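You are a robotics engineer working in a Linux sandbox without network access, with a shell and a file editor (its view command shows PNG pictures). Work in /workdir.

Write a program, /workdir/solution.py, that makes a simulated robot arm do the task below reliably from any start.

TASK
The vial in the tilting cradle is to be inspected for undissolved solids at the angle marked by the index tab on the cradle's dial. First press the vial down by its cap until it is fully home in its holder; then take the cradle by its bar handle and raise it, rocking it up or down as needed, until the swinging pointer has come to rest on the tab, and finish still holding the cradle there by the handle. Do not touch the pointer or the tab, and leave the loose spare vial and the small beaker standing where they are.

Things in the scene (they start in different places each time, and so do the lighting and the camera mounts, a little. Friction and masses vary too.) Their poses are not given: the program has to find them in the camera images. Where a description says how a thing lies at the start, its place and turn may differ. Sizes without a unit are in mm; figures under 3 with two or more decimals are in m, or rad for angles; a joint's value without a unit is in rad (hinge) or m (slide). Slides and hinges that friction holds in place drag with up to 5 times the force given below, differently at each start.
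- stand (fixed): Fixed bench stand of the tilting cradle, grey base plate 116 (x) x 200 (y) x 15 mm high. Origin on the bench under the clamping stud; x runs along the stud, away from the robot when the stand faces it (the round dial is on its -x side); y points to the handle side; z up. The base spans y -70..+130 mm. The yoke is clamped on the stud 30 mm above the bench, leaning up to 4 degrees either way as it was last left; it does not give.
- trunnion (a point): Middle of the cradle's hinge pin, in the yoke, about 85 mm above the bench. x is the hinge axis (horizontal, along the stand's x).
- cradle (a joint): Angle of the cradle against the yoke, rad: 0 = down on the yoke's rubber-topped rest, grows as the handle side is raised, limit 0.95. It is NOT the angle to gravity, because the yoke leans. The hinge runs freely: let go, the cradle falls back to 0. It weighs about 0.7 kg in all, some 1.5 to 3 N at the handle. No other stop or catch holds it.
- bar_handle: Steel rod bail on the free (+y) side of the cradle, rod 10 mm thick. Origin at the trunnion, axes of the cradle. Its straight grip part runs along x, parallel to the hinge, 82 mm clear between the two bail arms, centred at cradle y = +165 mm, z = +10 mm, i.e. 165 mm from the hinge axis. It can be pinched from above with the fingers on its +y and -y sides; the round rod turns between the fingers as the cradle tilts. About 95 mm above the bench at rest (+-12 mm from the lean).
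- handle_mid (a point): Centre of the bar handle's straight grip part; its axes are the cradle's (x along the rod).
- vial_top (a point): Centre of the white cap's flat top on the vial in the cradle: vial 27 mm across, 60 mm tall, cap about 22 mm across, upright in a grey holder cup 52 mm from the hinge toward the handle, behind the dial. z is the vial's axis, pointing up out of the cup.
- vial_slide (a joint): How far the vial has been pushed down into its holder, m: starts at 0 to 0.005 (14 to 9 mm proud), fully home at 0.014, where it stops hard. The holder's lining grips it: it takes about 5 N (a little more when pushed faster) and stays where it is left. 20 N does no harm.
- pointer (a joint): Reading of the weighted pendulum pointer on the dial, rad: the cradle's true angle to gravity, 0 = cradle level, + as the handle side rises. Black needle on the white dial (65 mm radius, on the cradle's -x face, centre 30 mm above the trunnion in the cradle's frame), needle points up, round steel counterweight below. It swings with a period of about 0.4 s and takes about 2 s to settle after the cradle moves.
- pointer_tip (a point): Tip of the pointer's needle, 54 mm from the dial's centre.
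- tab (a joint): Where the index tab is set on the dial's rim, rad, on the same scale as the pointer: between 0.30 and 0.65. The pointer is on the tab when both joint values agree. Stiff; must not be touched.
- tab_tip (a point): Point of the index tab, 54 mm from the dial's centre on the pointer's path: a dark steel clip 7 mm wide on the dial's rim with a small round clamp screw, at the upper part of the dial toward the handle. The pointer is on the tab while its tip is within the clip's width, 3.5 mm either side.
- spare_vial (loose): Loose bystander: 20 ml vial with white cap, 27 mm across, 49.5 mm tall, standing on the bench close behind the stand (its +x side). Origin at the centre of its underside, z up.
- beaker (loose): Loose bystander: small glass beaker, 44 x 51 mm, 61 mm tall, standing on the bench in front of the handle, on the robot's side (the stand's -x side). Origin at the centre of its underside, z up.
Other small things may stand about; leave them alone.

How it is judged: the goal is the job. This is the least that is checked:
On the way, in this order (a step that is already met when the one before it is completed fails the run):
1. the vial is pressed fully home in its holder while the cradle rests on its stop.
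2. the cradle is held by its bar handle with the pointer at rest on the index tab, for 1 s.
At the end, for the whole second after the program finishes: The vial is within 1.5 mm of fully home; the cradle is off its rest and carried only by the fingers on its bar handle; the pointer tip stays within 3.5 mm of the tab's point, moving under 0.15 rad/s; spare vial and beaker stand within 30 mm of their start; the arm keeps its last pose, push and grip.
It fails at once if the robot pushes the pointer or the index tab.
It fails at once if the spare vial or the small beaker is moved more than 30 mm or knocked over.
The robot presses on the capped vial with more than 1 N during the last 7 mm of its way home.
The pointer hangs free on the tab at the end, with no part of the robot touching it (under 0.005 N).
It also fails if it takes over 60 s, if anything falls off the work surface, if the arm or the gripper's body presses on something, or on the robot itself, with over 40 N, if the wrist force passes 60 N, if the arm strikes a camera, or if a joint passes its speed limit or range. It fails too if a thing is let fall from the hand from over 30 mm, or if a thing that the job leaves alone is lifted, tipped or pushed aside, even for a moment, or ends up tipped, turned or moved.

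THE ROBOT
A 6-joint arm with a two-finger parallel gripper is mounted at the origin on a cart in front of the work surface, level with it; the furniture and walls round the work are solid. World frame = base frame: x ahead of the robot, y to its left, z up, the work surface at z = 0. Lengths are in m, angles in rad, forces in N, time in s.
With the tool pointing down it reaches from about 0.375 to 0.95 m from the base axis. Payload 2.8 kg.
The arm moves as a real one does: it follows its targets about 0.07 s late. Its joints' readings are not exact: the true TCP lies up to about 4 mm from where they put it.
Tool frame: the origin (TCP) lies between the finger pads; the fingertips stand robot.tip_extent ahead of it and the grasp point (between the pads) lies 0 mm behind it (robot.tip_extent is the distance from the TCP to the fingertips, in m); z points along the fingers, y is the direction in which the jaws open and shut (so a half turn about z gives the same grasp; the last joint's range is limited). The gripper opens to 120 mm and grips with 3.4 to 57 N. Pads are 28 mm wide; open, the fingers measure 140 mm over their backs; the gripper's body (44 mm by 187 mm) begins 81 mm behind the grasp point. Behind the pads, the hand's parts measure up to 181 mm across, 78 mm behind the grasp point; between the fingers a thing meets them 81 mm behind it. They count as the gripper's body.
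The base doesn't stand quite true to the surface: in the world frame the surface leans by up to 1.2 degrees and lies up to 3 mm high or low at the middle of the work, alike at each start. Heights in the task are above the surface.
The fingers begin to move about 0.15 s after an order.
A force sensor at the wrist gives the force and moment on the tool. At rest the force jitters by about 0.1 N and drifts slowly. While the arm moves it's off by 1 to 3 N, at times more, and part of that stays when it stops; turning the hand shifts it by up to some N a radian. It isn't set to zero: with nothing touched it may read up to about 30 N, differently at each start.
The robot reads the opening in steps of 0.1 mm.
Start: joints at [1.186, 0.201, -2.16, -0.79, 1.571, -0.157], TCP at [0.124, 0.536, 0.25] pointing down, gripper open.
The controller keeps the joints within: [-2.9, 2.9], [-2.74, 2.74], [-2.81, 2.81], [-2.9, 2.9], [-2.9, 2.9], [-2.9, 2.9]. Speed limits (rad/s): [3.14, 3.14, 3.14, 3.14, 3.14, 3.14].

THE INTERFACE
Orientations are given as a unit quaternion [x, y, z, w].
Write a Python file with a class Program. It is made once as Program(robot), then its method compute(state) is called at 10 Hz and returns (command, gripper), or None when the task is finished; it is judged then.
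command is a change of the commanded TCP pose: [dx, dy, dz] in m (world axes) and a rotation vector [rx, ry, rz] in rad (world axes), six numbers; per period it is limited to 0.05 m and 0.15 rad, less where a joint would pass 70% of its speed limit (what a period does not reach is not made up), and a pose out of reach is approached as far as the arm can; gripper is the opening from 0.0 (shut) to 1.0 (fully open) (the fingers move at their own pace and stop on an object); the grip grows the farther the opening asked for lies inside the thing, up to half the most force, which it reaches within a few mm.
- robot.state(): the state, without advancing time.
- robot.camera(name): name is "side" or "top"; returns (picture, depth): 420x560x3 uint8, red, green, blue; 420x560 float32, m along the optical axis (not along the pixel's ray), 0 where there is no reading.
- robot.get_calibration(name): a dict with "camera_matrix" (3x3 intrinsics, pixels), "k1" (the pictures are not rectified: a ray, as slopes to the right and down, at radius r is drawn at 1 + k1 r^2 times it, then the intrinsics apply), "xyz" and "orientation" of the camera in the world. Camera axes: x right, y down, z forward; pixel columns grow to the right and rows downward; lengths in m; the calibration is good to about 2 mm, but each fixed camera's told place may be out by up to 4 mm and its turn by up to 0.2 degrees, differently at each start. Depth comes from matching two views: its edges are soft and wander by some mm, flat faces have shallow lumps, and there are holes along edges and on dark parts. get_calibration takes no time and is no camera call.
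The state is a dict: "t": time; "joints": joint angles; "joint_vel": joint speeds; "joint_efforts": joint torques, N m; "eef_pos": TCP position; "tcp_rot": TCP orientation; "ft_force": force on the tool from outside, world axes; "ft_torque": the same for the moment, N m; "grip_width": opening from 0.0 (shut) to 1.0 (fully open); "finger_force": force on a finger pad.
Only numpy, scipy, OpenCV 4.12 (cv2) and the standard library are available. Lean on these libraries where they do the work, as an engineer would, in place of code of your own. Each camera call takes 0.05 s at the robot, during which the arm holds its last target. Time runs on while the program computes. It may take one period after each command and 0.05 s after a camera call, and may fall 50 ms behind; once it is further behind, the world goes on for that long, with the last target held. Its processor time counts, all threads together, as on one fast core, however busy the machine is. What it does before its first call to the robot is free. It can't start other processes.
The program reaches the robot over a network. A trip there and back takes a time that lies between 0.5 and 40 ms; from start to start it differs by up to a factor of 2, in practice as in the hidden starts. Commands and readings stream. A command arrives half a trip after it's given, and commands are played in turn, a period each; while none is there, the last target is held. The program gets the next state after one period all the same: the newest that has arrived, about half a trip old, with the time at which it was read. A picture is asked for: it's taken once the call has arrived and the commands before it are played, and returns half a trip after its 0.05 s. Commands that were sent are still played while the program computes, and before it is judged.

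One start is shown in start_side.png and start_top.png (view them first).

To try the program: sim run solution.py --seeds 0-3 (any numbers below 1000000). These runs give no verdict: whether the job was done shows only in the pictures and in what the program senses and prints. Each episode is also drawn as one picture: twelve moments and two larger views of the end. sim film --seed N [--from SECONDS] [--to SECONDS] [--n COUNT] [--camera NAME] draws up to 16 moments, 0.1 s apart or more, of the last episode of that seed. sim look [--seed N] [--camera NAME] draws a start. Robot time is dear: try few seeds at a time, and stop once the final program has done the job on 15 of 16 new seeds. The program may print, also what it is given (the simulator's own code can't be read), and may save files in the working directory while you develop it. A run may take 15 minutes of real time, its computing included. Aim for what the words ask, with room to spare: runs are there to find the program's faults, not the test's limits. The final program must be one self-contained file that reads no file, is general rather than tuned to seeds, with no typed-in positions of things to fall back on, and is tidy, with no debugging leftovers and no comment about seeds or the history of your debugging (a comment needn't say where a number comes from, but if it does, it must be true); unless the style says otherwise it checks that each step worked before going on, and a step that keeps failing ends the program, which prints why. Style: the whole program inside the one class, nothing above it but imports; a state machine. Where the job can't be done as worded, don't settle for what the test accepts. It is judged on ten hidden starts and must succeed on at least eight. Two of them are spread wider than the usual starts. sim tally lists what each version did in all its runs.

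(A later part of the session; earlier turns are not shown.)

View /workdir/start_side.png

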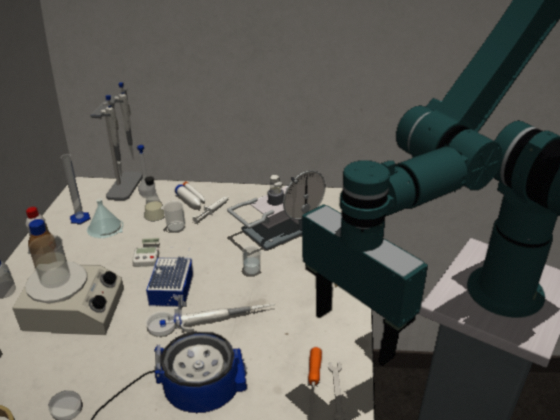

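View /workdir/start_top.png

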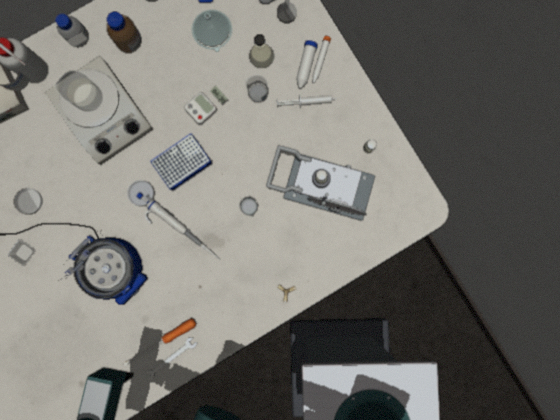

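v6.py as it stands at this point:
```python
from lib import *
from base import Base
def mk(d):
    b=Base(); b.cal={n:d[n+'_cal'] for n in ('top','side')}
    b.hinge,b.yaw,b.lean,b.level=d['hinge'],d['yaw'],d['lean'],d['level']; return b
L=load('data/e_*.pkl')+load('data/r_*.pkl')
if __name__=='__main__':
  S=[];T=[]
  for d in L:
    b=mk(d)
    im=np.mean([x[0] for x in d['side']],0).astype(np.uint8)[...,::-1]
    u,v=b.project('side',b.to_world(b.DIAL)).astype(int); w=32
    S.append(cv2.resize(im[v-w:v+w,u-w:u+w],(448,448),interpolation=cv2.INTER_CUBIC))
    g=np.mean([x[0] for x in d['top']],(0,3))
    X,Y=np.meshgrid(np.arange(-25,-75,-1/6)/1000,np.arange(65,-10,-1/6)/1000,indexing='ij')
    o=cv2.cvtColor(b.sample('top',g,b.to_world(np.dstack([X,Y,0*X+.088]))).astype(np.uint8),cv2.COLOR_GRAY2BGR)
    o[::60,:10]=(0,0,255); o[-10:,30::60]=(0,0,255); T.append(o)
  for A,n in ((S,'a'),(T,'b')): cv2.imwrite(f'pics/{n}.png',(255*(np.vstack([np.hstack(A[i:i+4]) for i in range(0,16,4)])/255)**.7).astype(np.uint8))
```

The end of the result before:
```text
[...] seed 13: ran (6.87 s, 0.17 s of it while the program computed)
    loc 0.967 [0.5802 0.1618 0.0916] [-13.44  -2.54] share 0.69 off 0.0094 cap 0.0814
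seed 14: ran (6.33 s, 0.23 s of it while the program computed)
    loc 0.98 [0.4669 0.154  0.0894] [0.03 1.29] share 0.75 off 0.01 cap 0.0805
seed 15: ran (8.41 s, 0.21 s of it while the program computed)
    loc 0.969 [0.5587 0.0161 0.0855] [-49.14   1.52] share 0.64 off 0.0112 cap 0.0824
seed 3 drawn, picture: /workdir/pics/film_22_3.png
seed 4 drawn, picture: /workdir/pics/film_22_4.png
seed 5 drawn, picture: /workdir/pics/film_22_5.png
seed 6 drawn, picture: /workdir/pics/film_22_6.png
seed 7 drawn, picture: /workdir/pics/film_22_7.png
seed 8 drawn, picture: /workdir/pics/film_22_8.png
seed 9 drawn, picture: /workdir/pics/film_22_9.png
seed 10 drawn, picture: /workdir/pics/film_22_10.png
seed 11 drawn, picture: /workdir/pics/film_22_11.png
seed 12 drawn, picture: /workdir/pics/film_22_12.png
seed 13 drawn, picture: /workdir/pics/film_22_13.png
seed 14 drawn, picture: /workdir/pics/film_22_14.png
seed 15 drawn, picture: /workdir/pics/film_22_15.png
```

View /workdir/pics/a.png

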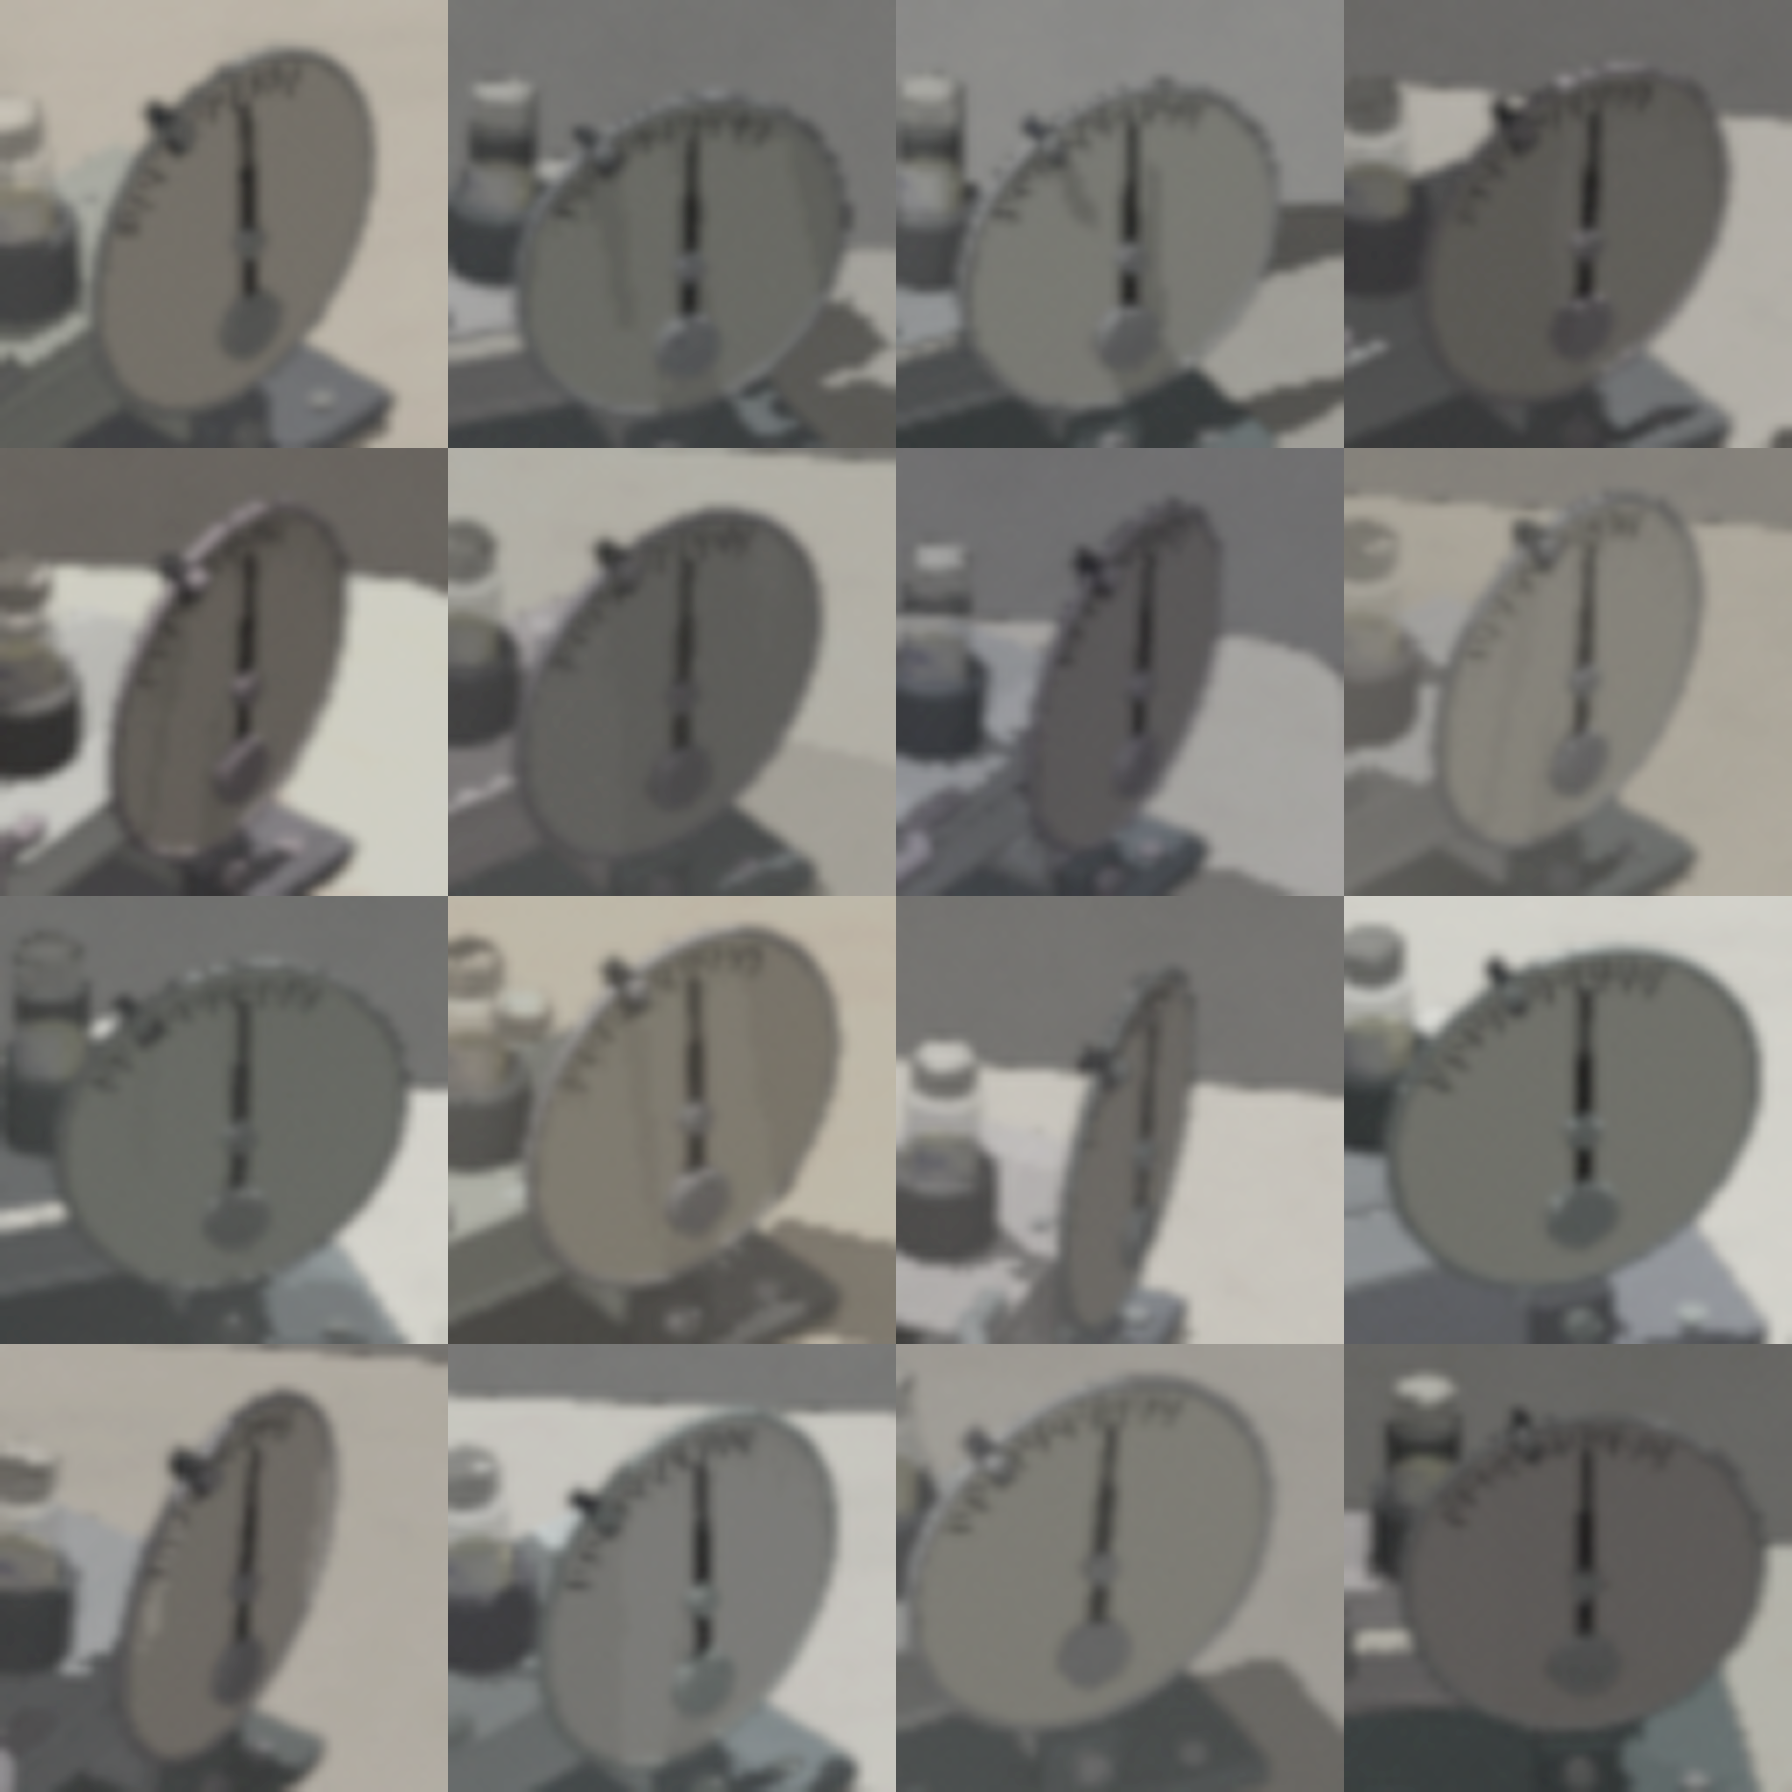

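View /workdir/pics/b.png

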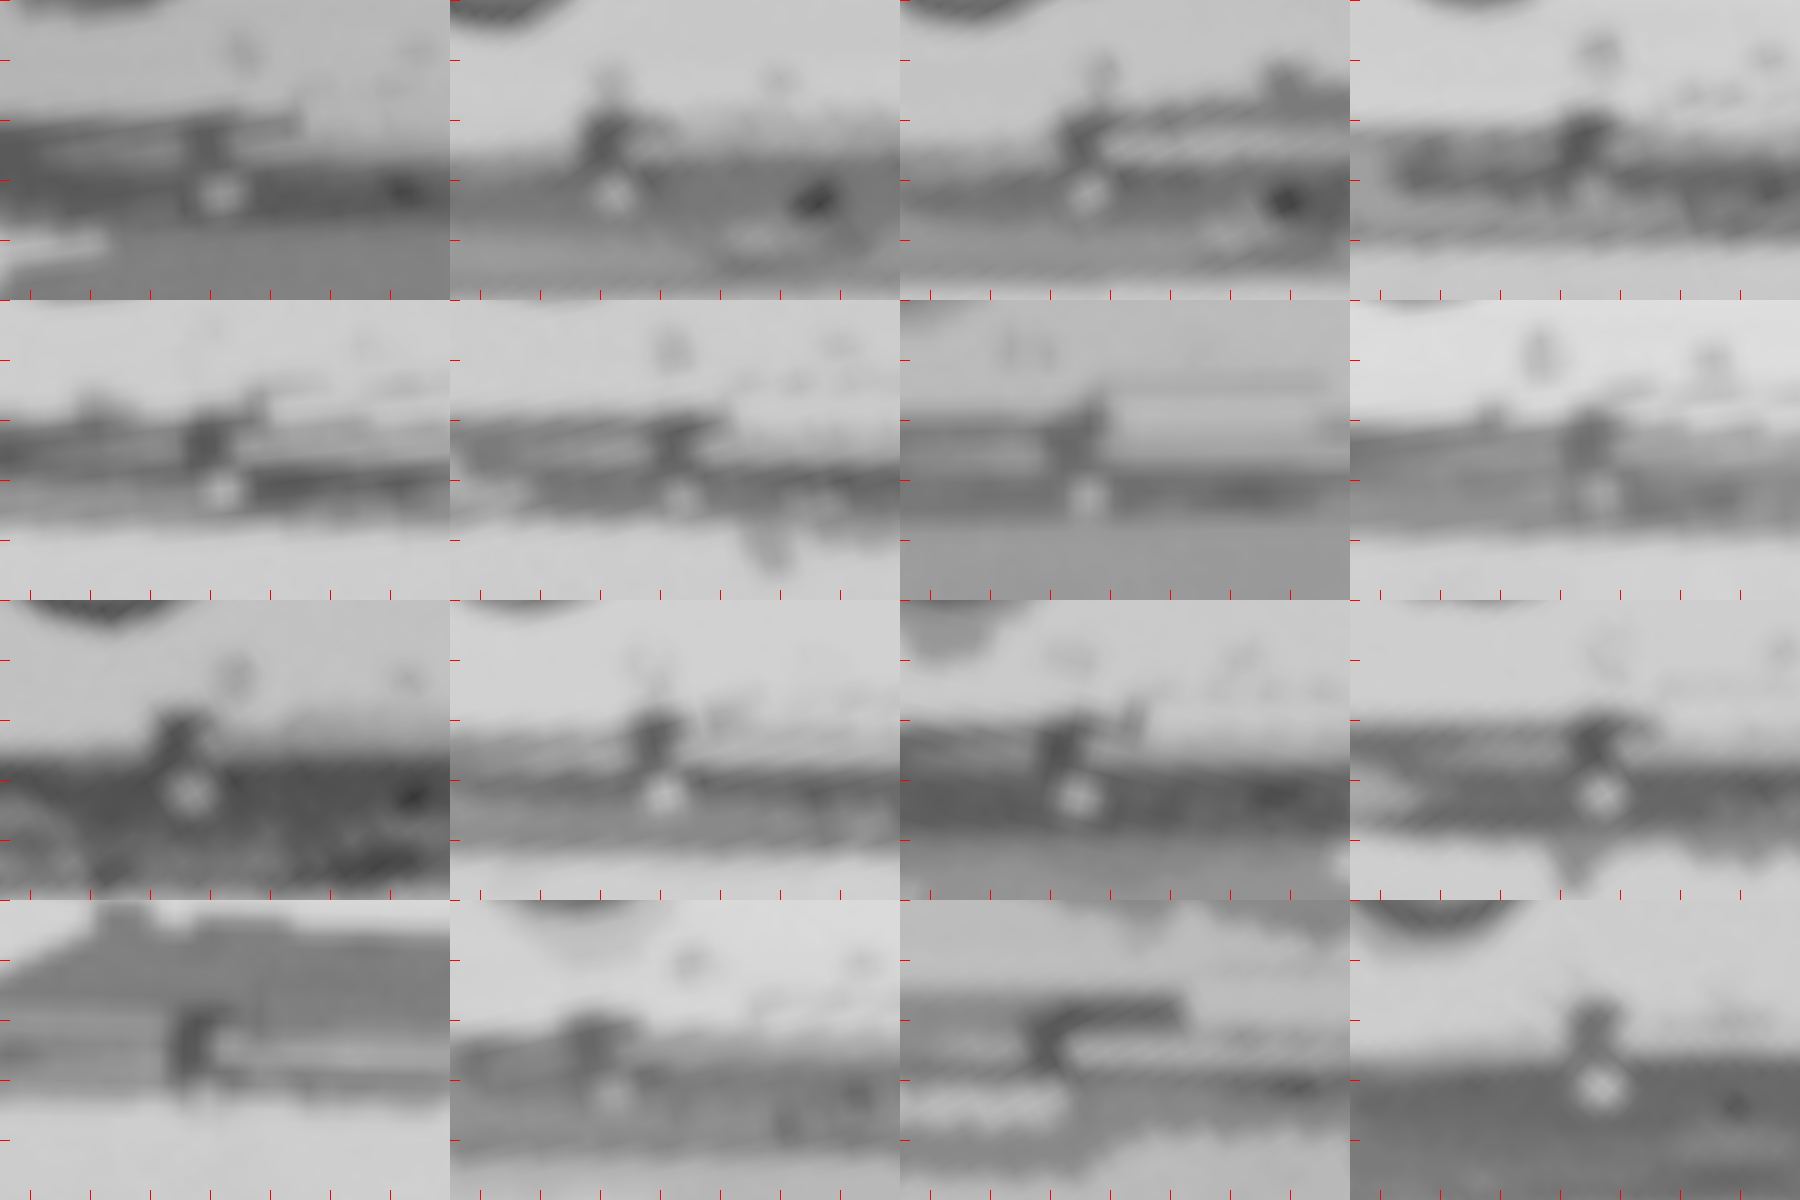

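```bash
cd /workdir; cat > v7.py <<'E'
from v6 import *
from scipy import ndimage as ni, optimize as op
def dialpt(b,x,r,a,tilt):
    x,r,a=np.broadcast_arrays(x,r,a)
    c=b.to_world(np.array([0,0,.03]),tilt)
    return c+np.stack([x,r*np.sin(a),r*np.cos(a)],-1)@b.frame(b.yaw,0).T
def samp(g,uv): return ni.map_coordinates(g,[uv[...,1],uv[...,0]],order=3,mode='nearest')
def register(b,g,tilt,xn=-.057):
    z=np.arange(-.022,.046,.001); du=np.arange(-3,3.1,.5)
    base=b.project('side',dialpt(b,xn,z,0,tilt))
    w=np.where(abs(z)<.0045,0,np.where(z>0,1-z/.09,1.))*(z>-.019); w=ni.gaussian_filter1d(w,2)
    T=-w[:,None]*np.exp(-du**2/2/.9**2); T-=T.mean(); T/=np.linalg.norm(T)
    uv=base[:,None]+du[:,None]*[1,0]
    def f(s):
        p=ni.map_coordinates(g,[uv[...,1]+s[1],uv[...,0]+s[0]],order=1); p=p-p.mean(); return -(p*T).sum()/np.linalg.norm(p)
    s=op.brute(f,[(-7,7)]*2,Ns=29,finish=None); r=op.minimize(f,s,method='Nelder-Mead',options={'initial_simplex':s+.3*np.eye(3,2)}); return r.x,-r.fun
A=np.arange(0,1,.004)
def blob(b,g,name,x,r,tilt,sh=0,A=A):
    p=samp(np.log(g+5),b.project(name,dialpt(b,x+np.array([-.0015,0,.0015])[:,None],r,A,tilt))+sh).mean(0)
    return ni.gaussian_filter1d(p,.002/r/.004,order=2)
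if __name__=='__main__':
  out=[];acc=[];ims=[]
  for d in L:
    b=mk(d); gt=np.mean([x[0] for x in d['top']],(0,3)); gs=np.mean([x[0] for x in d['side']],(0,3))
    ok=(A>.2)&(A<.8)
    k=blob(b,gt,'top',-.049,.067,b.lean)*ok; s=-blob(b,gt,'top',-.0575,.062,b.lean)*ok
    a=A[(k+s).argmax()]; near=abs(A-a)<.06
    sh,q=register(b,gs,b.lean)
    print(np.degrees(b.yaw).round(),a.round(3),A[(k*near).argmax()].round(3),A[(s*near).argmax()].round(3),'tab',(a+b.lean).round(3),sh.round(2),round(q,2))
    Y,Z=np.meshgrid(np.arange(60,-30,-.2)/1000,np.arange(85,-45,-.2)/1000)
    o=samp(gs,b.project('side',dialpt(b,-.057,np.hypot(Y,Z),np.arctan2(Y,Z),b.lean))+sh)
    o=np.clip(o/np.median(o)*128,0,255).astype(np.uint8); o=cv2.cvtColor(o,cv2.COLOR_GRAY2BGR)
    for aa in (0,a):
      for r in (0,20,40,54,62,70): cv2.circle(o,(round(300-5*r*np.sin(aa)),round(425-5*r*np.cos(aa))),2,(0,0,255),-1)
    ims.append(o[:480])
  cv2.imwrite('pics/a.png',np.vstack([np.hstack(ims[i:i+4]) for i in range(0,16,4)]))
E
python3 v7.py
```

View /workdir/pics/a.png

```text
-9.0 0.5 0.496 0.5 tab 0.471 [0.59 0.56] 0.92
-34.0 0.576 0.58 0.576 tab 0.625 [0.83 3.83] 0.95
-28.0 0.552 0.548 0.564 tab 0.553 [-1.47  2.38] 0.91
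-18.0 0.492 0.492 0.492 tab 0.409 [-0.12  0.41] 0.92
-7.0 0.524 0.536 0.516 tab 0.465 [-0.7  -0.39] 0.92
-16.0 0.428 0.424 0.432 tab 0.435 [-1.45  1.15] 0.92
1.0 0.46 0.46 0.46 tab 0.552 [-0.36  0.31] 0.95
-9.0 0.36 0.372 0.356 tab 0.38 [-0.87 -0.64] 0.92
-35.0 0.616 0.62 0.604 tab 0.564 [ 0.51 -0.55] 0.93
-16.0 0.42 0.416 0.42 tab 0.487 [ 0.73 -2.74] 0.93
14.0 0.592 0.6 0.584 tab 0.6 [-0.35  3.38] 0.91
-32.0 0.396 0.396 0.396 tab 0.373 [ 0.17 -0.86] 0.94
0.0 0.496 0.5 0.492 tab 0.519 [-1.15  0.96] 0.9
-13.0 0.72 0.728 0.712 tab 0.676 [1.38 1.55] 0.94
-28.0 0.708 0.692 0.74 tab 0.665 [-5.36 -1.89] 0.91
-49.0 0.352 0.36 0.348 tab 0.379 [1.03 0.12] 0.95
```

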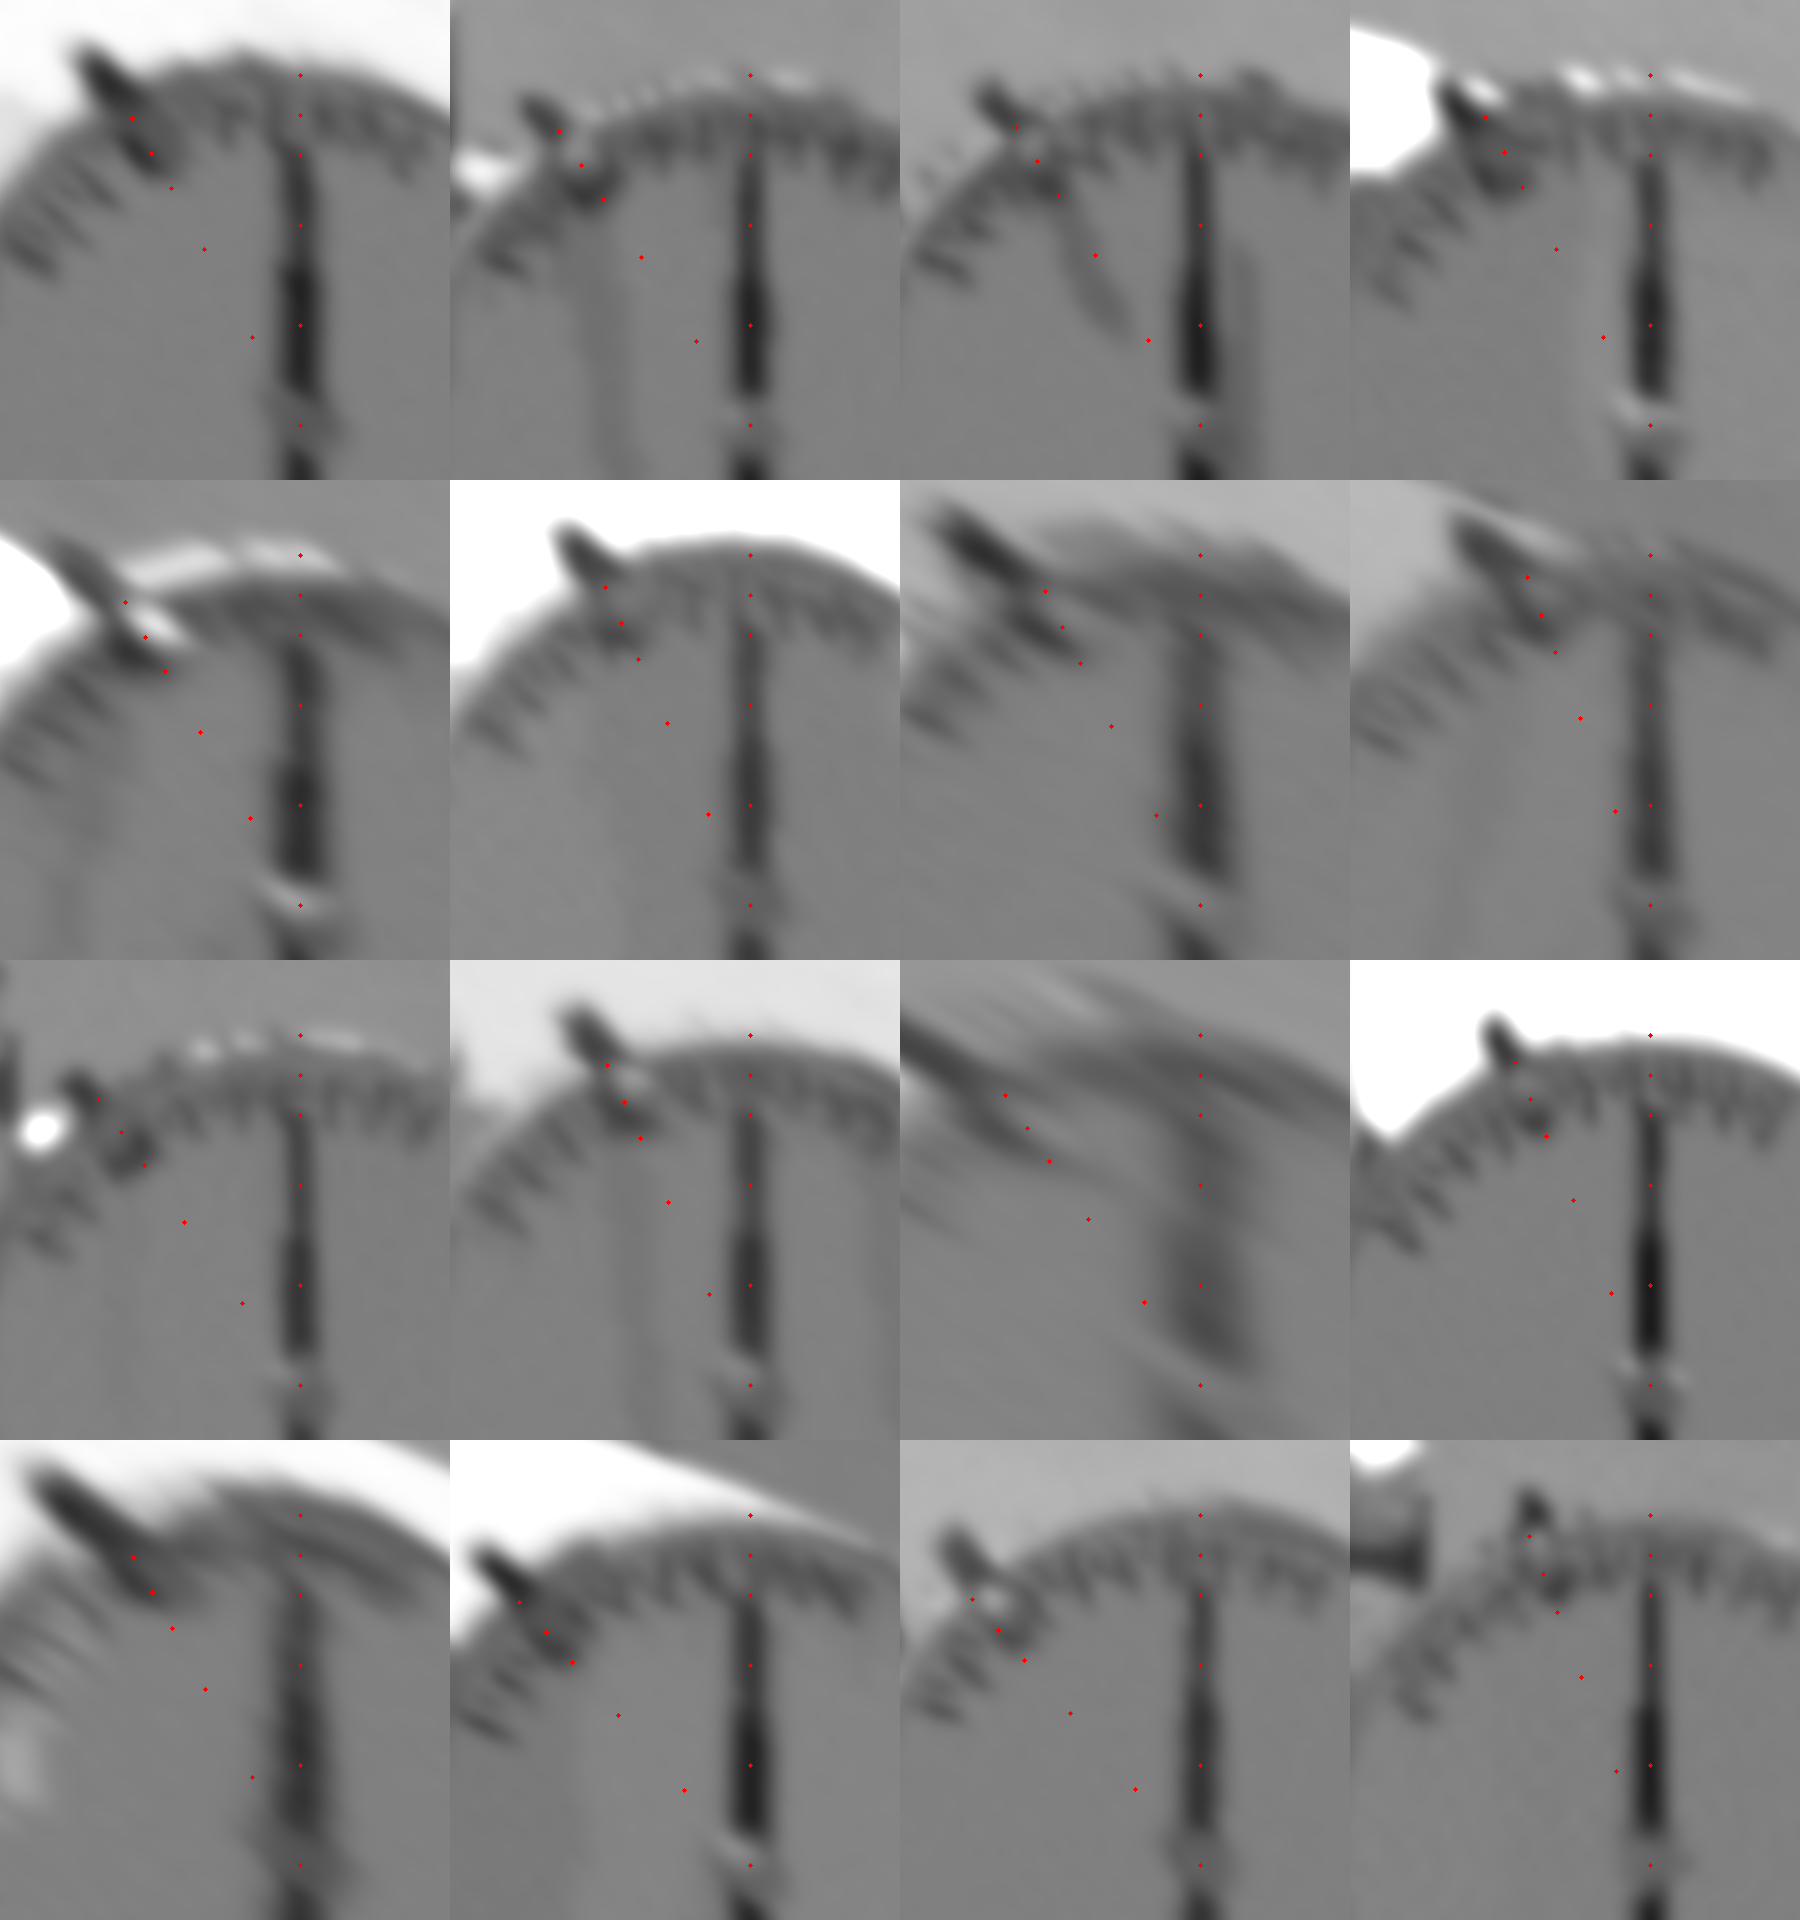

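```bash
cd /workdir; cat > v8.py <<'E'
from v7 import *
D=[]
for d in L:
    b=mk(d); gt=np.mean([x[0] for x in d['top']],(0,3)); gs=np.mean([x[0] for x in d['side']],(0,3))
    ok=(A>.2)&(A<.8)
    k=blob(b,gt,'top',-.049,.067,b.lean)*ok; s=-blob(b,gt,'top',-.0575,.062,b.lean)*ok
    D.append((b,gt,gs,A[(k+s).argmax()],register(b,gs,b.lean)[0]))
def prof(b,g,name,x,r,a,sh):
    AA=a+np.arange(-.3,.3,.004)
    p=ni.map_coordinates(g,(b.project(name,dialpt(b,x,r,AA,b.lean))+sh).T[::-1],order=1)
    return ni.gaussian_filter1d(np.log(p+5),.0022/r/.004,order=2)
np.set_printoptions(linewidth=200,suppress=True)
xs=np.arange(-60,-42,1.5); print('x',xs)
for name in ('side','top'):
  print(name)
  for r in np.arange(52,74,1.5):
    print(r,np.array([np.mean([prof(b,gs if name=='side' else gt,name,x/1e3,r/1e3,a,sh if name=='side' else 0)[75] for b,gt,gs,a,sh in D])*1e4 for x in xs]).round())
for x,r in ((-49,67),(-48,68),(-49,68),(-47,67),(-50,69),(-55,56),(-56,56)):
    e=np.array([(prof(b,gs,'side',x/1e3,r/1e3,a,sh)[45:106].argmax()-30)*4 for b,gt,gs,a,sh in D]); print(x,r,e,np.median(e),e.std().round())
print([int(np.degrees(d[0].yaw)) for d in D]);print([round(d[3],2) for d in D])
E
python3 v8.py
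```

```text
x [-60.  -58.5 -57.  -55.5 -54.  -52.5 -51.  -49.5 -48.  -46.5 -45.  -43.5]
side
52.0 [-0.  1.  2.  3.  4.  6.  6.  6.  4.  2.  0. -1.]
53.5 [ 1.  2.  3.  5.  6.  7.  7.  5.  3.  1. -1. -2.]
55.0 [ 2.  3.  5.  7.  8.  8.  7.  4.  2.  0. -1. -2.]
56.5 [ 3.  5.  6.  7.  8.  7.  5.  4.  1. -0. -1. -1.]
58.0 [5. 6. 6. 6. 6. 6. 5. 3. 1. 1. 1. 1.]
59.5 [5. 5. 5. 4. 5. 5. 4. 3. 2. 3. 4. 5.]
61.0 [4. 3. 2. 2. 3. 4. 5. 5. 6. 7. 9. 9.]
62.5 [ 1.  0. -1.  1.  3.  5.  7.  8. 10. 13. 13. 12.]
64.0 [-2. -3. -2.  0.  3.  7. 11. 14. 16. 18. 17. 14.]
65.5 [-4. -4. -3.  2.  7. 13. 17. 20. 22. 22. 19. 15.]
67.0 [-5. -5. -1.  5. 12. 19. 23. 26. 27. 24. 19. 13.]
68.5 [-6. -3.  3. 11. 19. 25. 28. 29. 28. 23. 17. 11.]
70.0 [-3.  2.  9. 17. 25. 29. 31. 30. 27. 20. 13.  8.]
71.5 [ 2.  9. 17. 23. 28. 31. 31. 29. 24. 16.  9.  5.]
73.0 [ 9. 15. 21. 26. 29. 30. 29. 25. 18. 11.  6.  2.]
top
52.0 [ 1.  2.  3.  4.  4.  1. -3. -5. -5. -5. -3. -3.]
53.5 [ 1.  1.  1.  2.  3.  0. -4. -6. -6. -5. -3. -2.]
55.0 [-1. -1. -2. -1.  0. -1. -5. -7. -6. -4. -2. -0.]
56.5 [-2. -4. -5. -5. -3. -3. -5. -6. -6. -3.  1.  1.]
58.0 [-4. -7. -9. -9. -6. -3. -3. -5. -4. -0.  3.  3.]
59.5 [ -6. -11. -13. -12.  -9.  -3.  -1.  -1.  -1.   3.   6.   5.]
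61.0 [ -8. -13. -16. -15. -10.  -2.   3.   3.   4.   7.   8.   7.]
62.5 [-10. -15. -17. -16. -10.   1.   7.   9.  10.  11.  10.   7.]
64.0 [-10. -14. -17. -15.  -9.   4.  12.  15.  15.  15.  12.   8.]
65.5 [ -8. -12. -14. -13.  -6.   7.  17.  20.  20.  17.  13.   8.]
67.0 [ -6.  -9. -10.  -8.  -2.  10.  20.  23.  22.  18.  13.   7.]
68.5 [-3. -5. -5. -3.  2. 12. 20. 23. 22. 16. 11.  6.]
70.0 [ 1.  0.  0.  2.  6. 13. 18. 20. 18. 13.  9.  4.]
71.5 [ 4.  5.  5.  6.  8. 11. 14. 15. 13.  9.  6.  3.]
73.0 [6. 8. 8. 8. 8. 7. 8. 8. 6. 3. 1. 0.]
-49 67 [-40  12  -4  28   0 -28 -20  -4  36 -32  20  12 -32 -28 -48 -32] -12.0 25.0
-48 68 [-36  16   0  24   8 -28 -16  -4  40 -32  28   8 -24 -24 -48 -20] -10.0 25.0
-49 68 [-36  16   0  28   8 -24 -12   0  36 -28  28  12 -24 -28 -48 -24] -6.0 25.0
-47 67 [-44  16   0  16   0 -36 -24 -12  40 -40  28   8 -36 -24 -48 -20] -16.0 26.0
-50 69 [-28  16   4  32  12 -20  -4  12  36 -24  32  12 -16 -24 -48 -24] 0.0 24.0
-55 56 [  0  52  12  80  36   4   8   0 -20   0  32  12 -32  16 -20 -20] 6.0 28.0
-56 56 [ -8  48  12  80  36  -8   8   4 -16  -4  24  12 -36  12 -24 -24] 6.0 29.0
[-9, -34, -27, -18, -7, -15, 0, -8, -35, -15, 14, -32, 0, -13, -27, -49]
[np.float64(0.5), np.float64(0.58), np.float64(0.55), np.float64(0.49), np.float64(0.52), np.float64(0.43), np.float64(0.46), np.float64(0.36), np.float64(0.62), np.float64(0.42), np.float64(0.59), np.float64(0.4), np.float64(0.5), np.float64(0.72), np.float64(0.71), np.float64(0.35)]
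```

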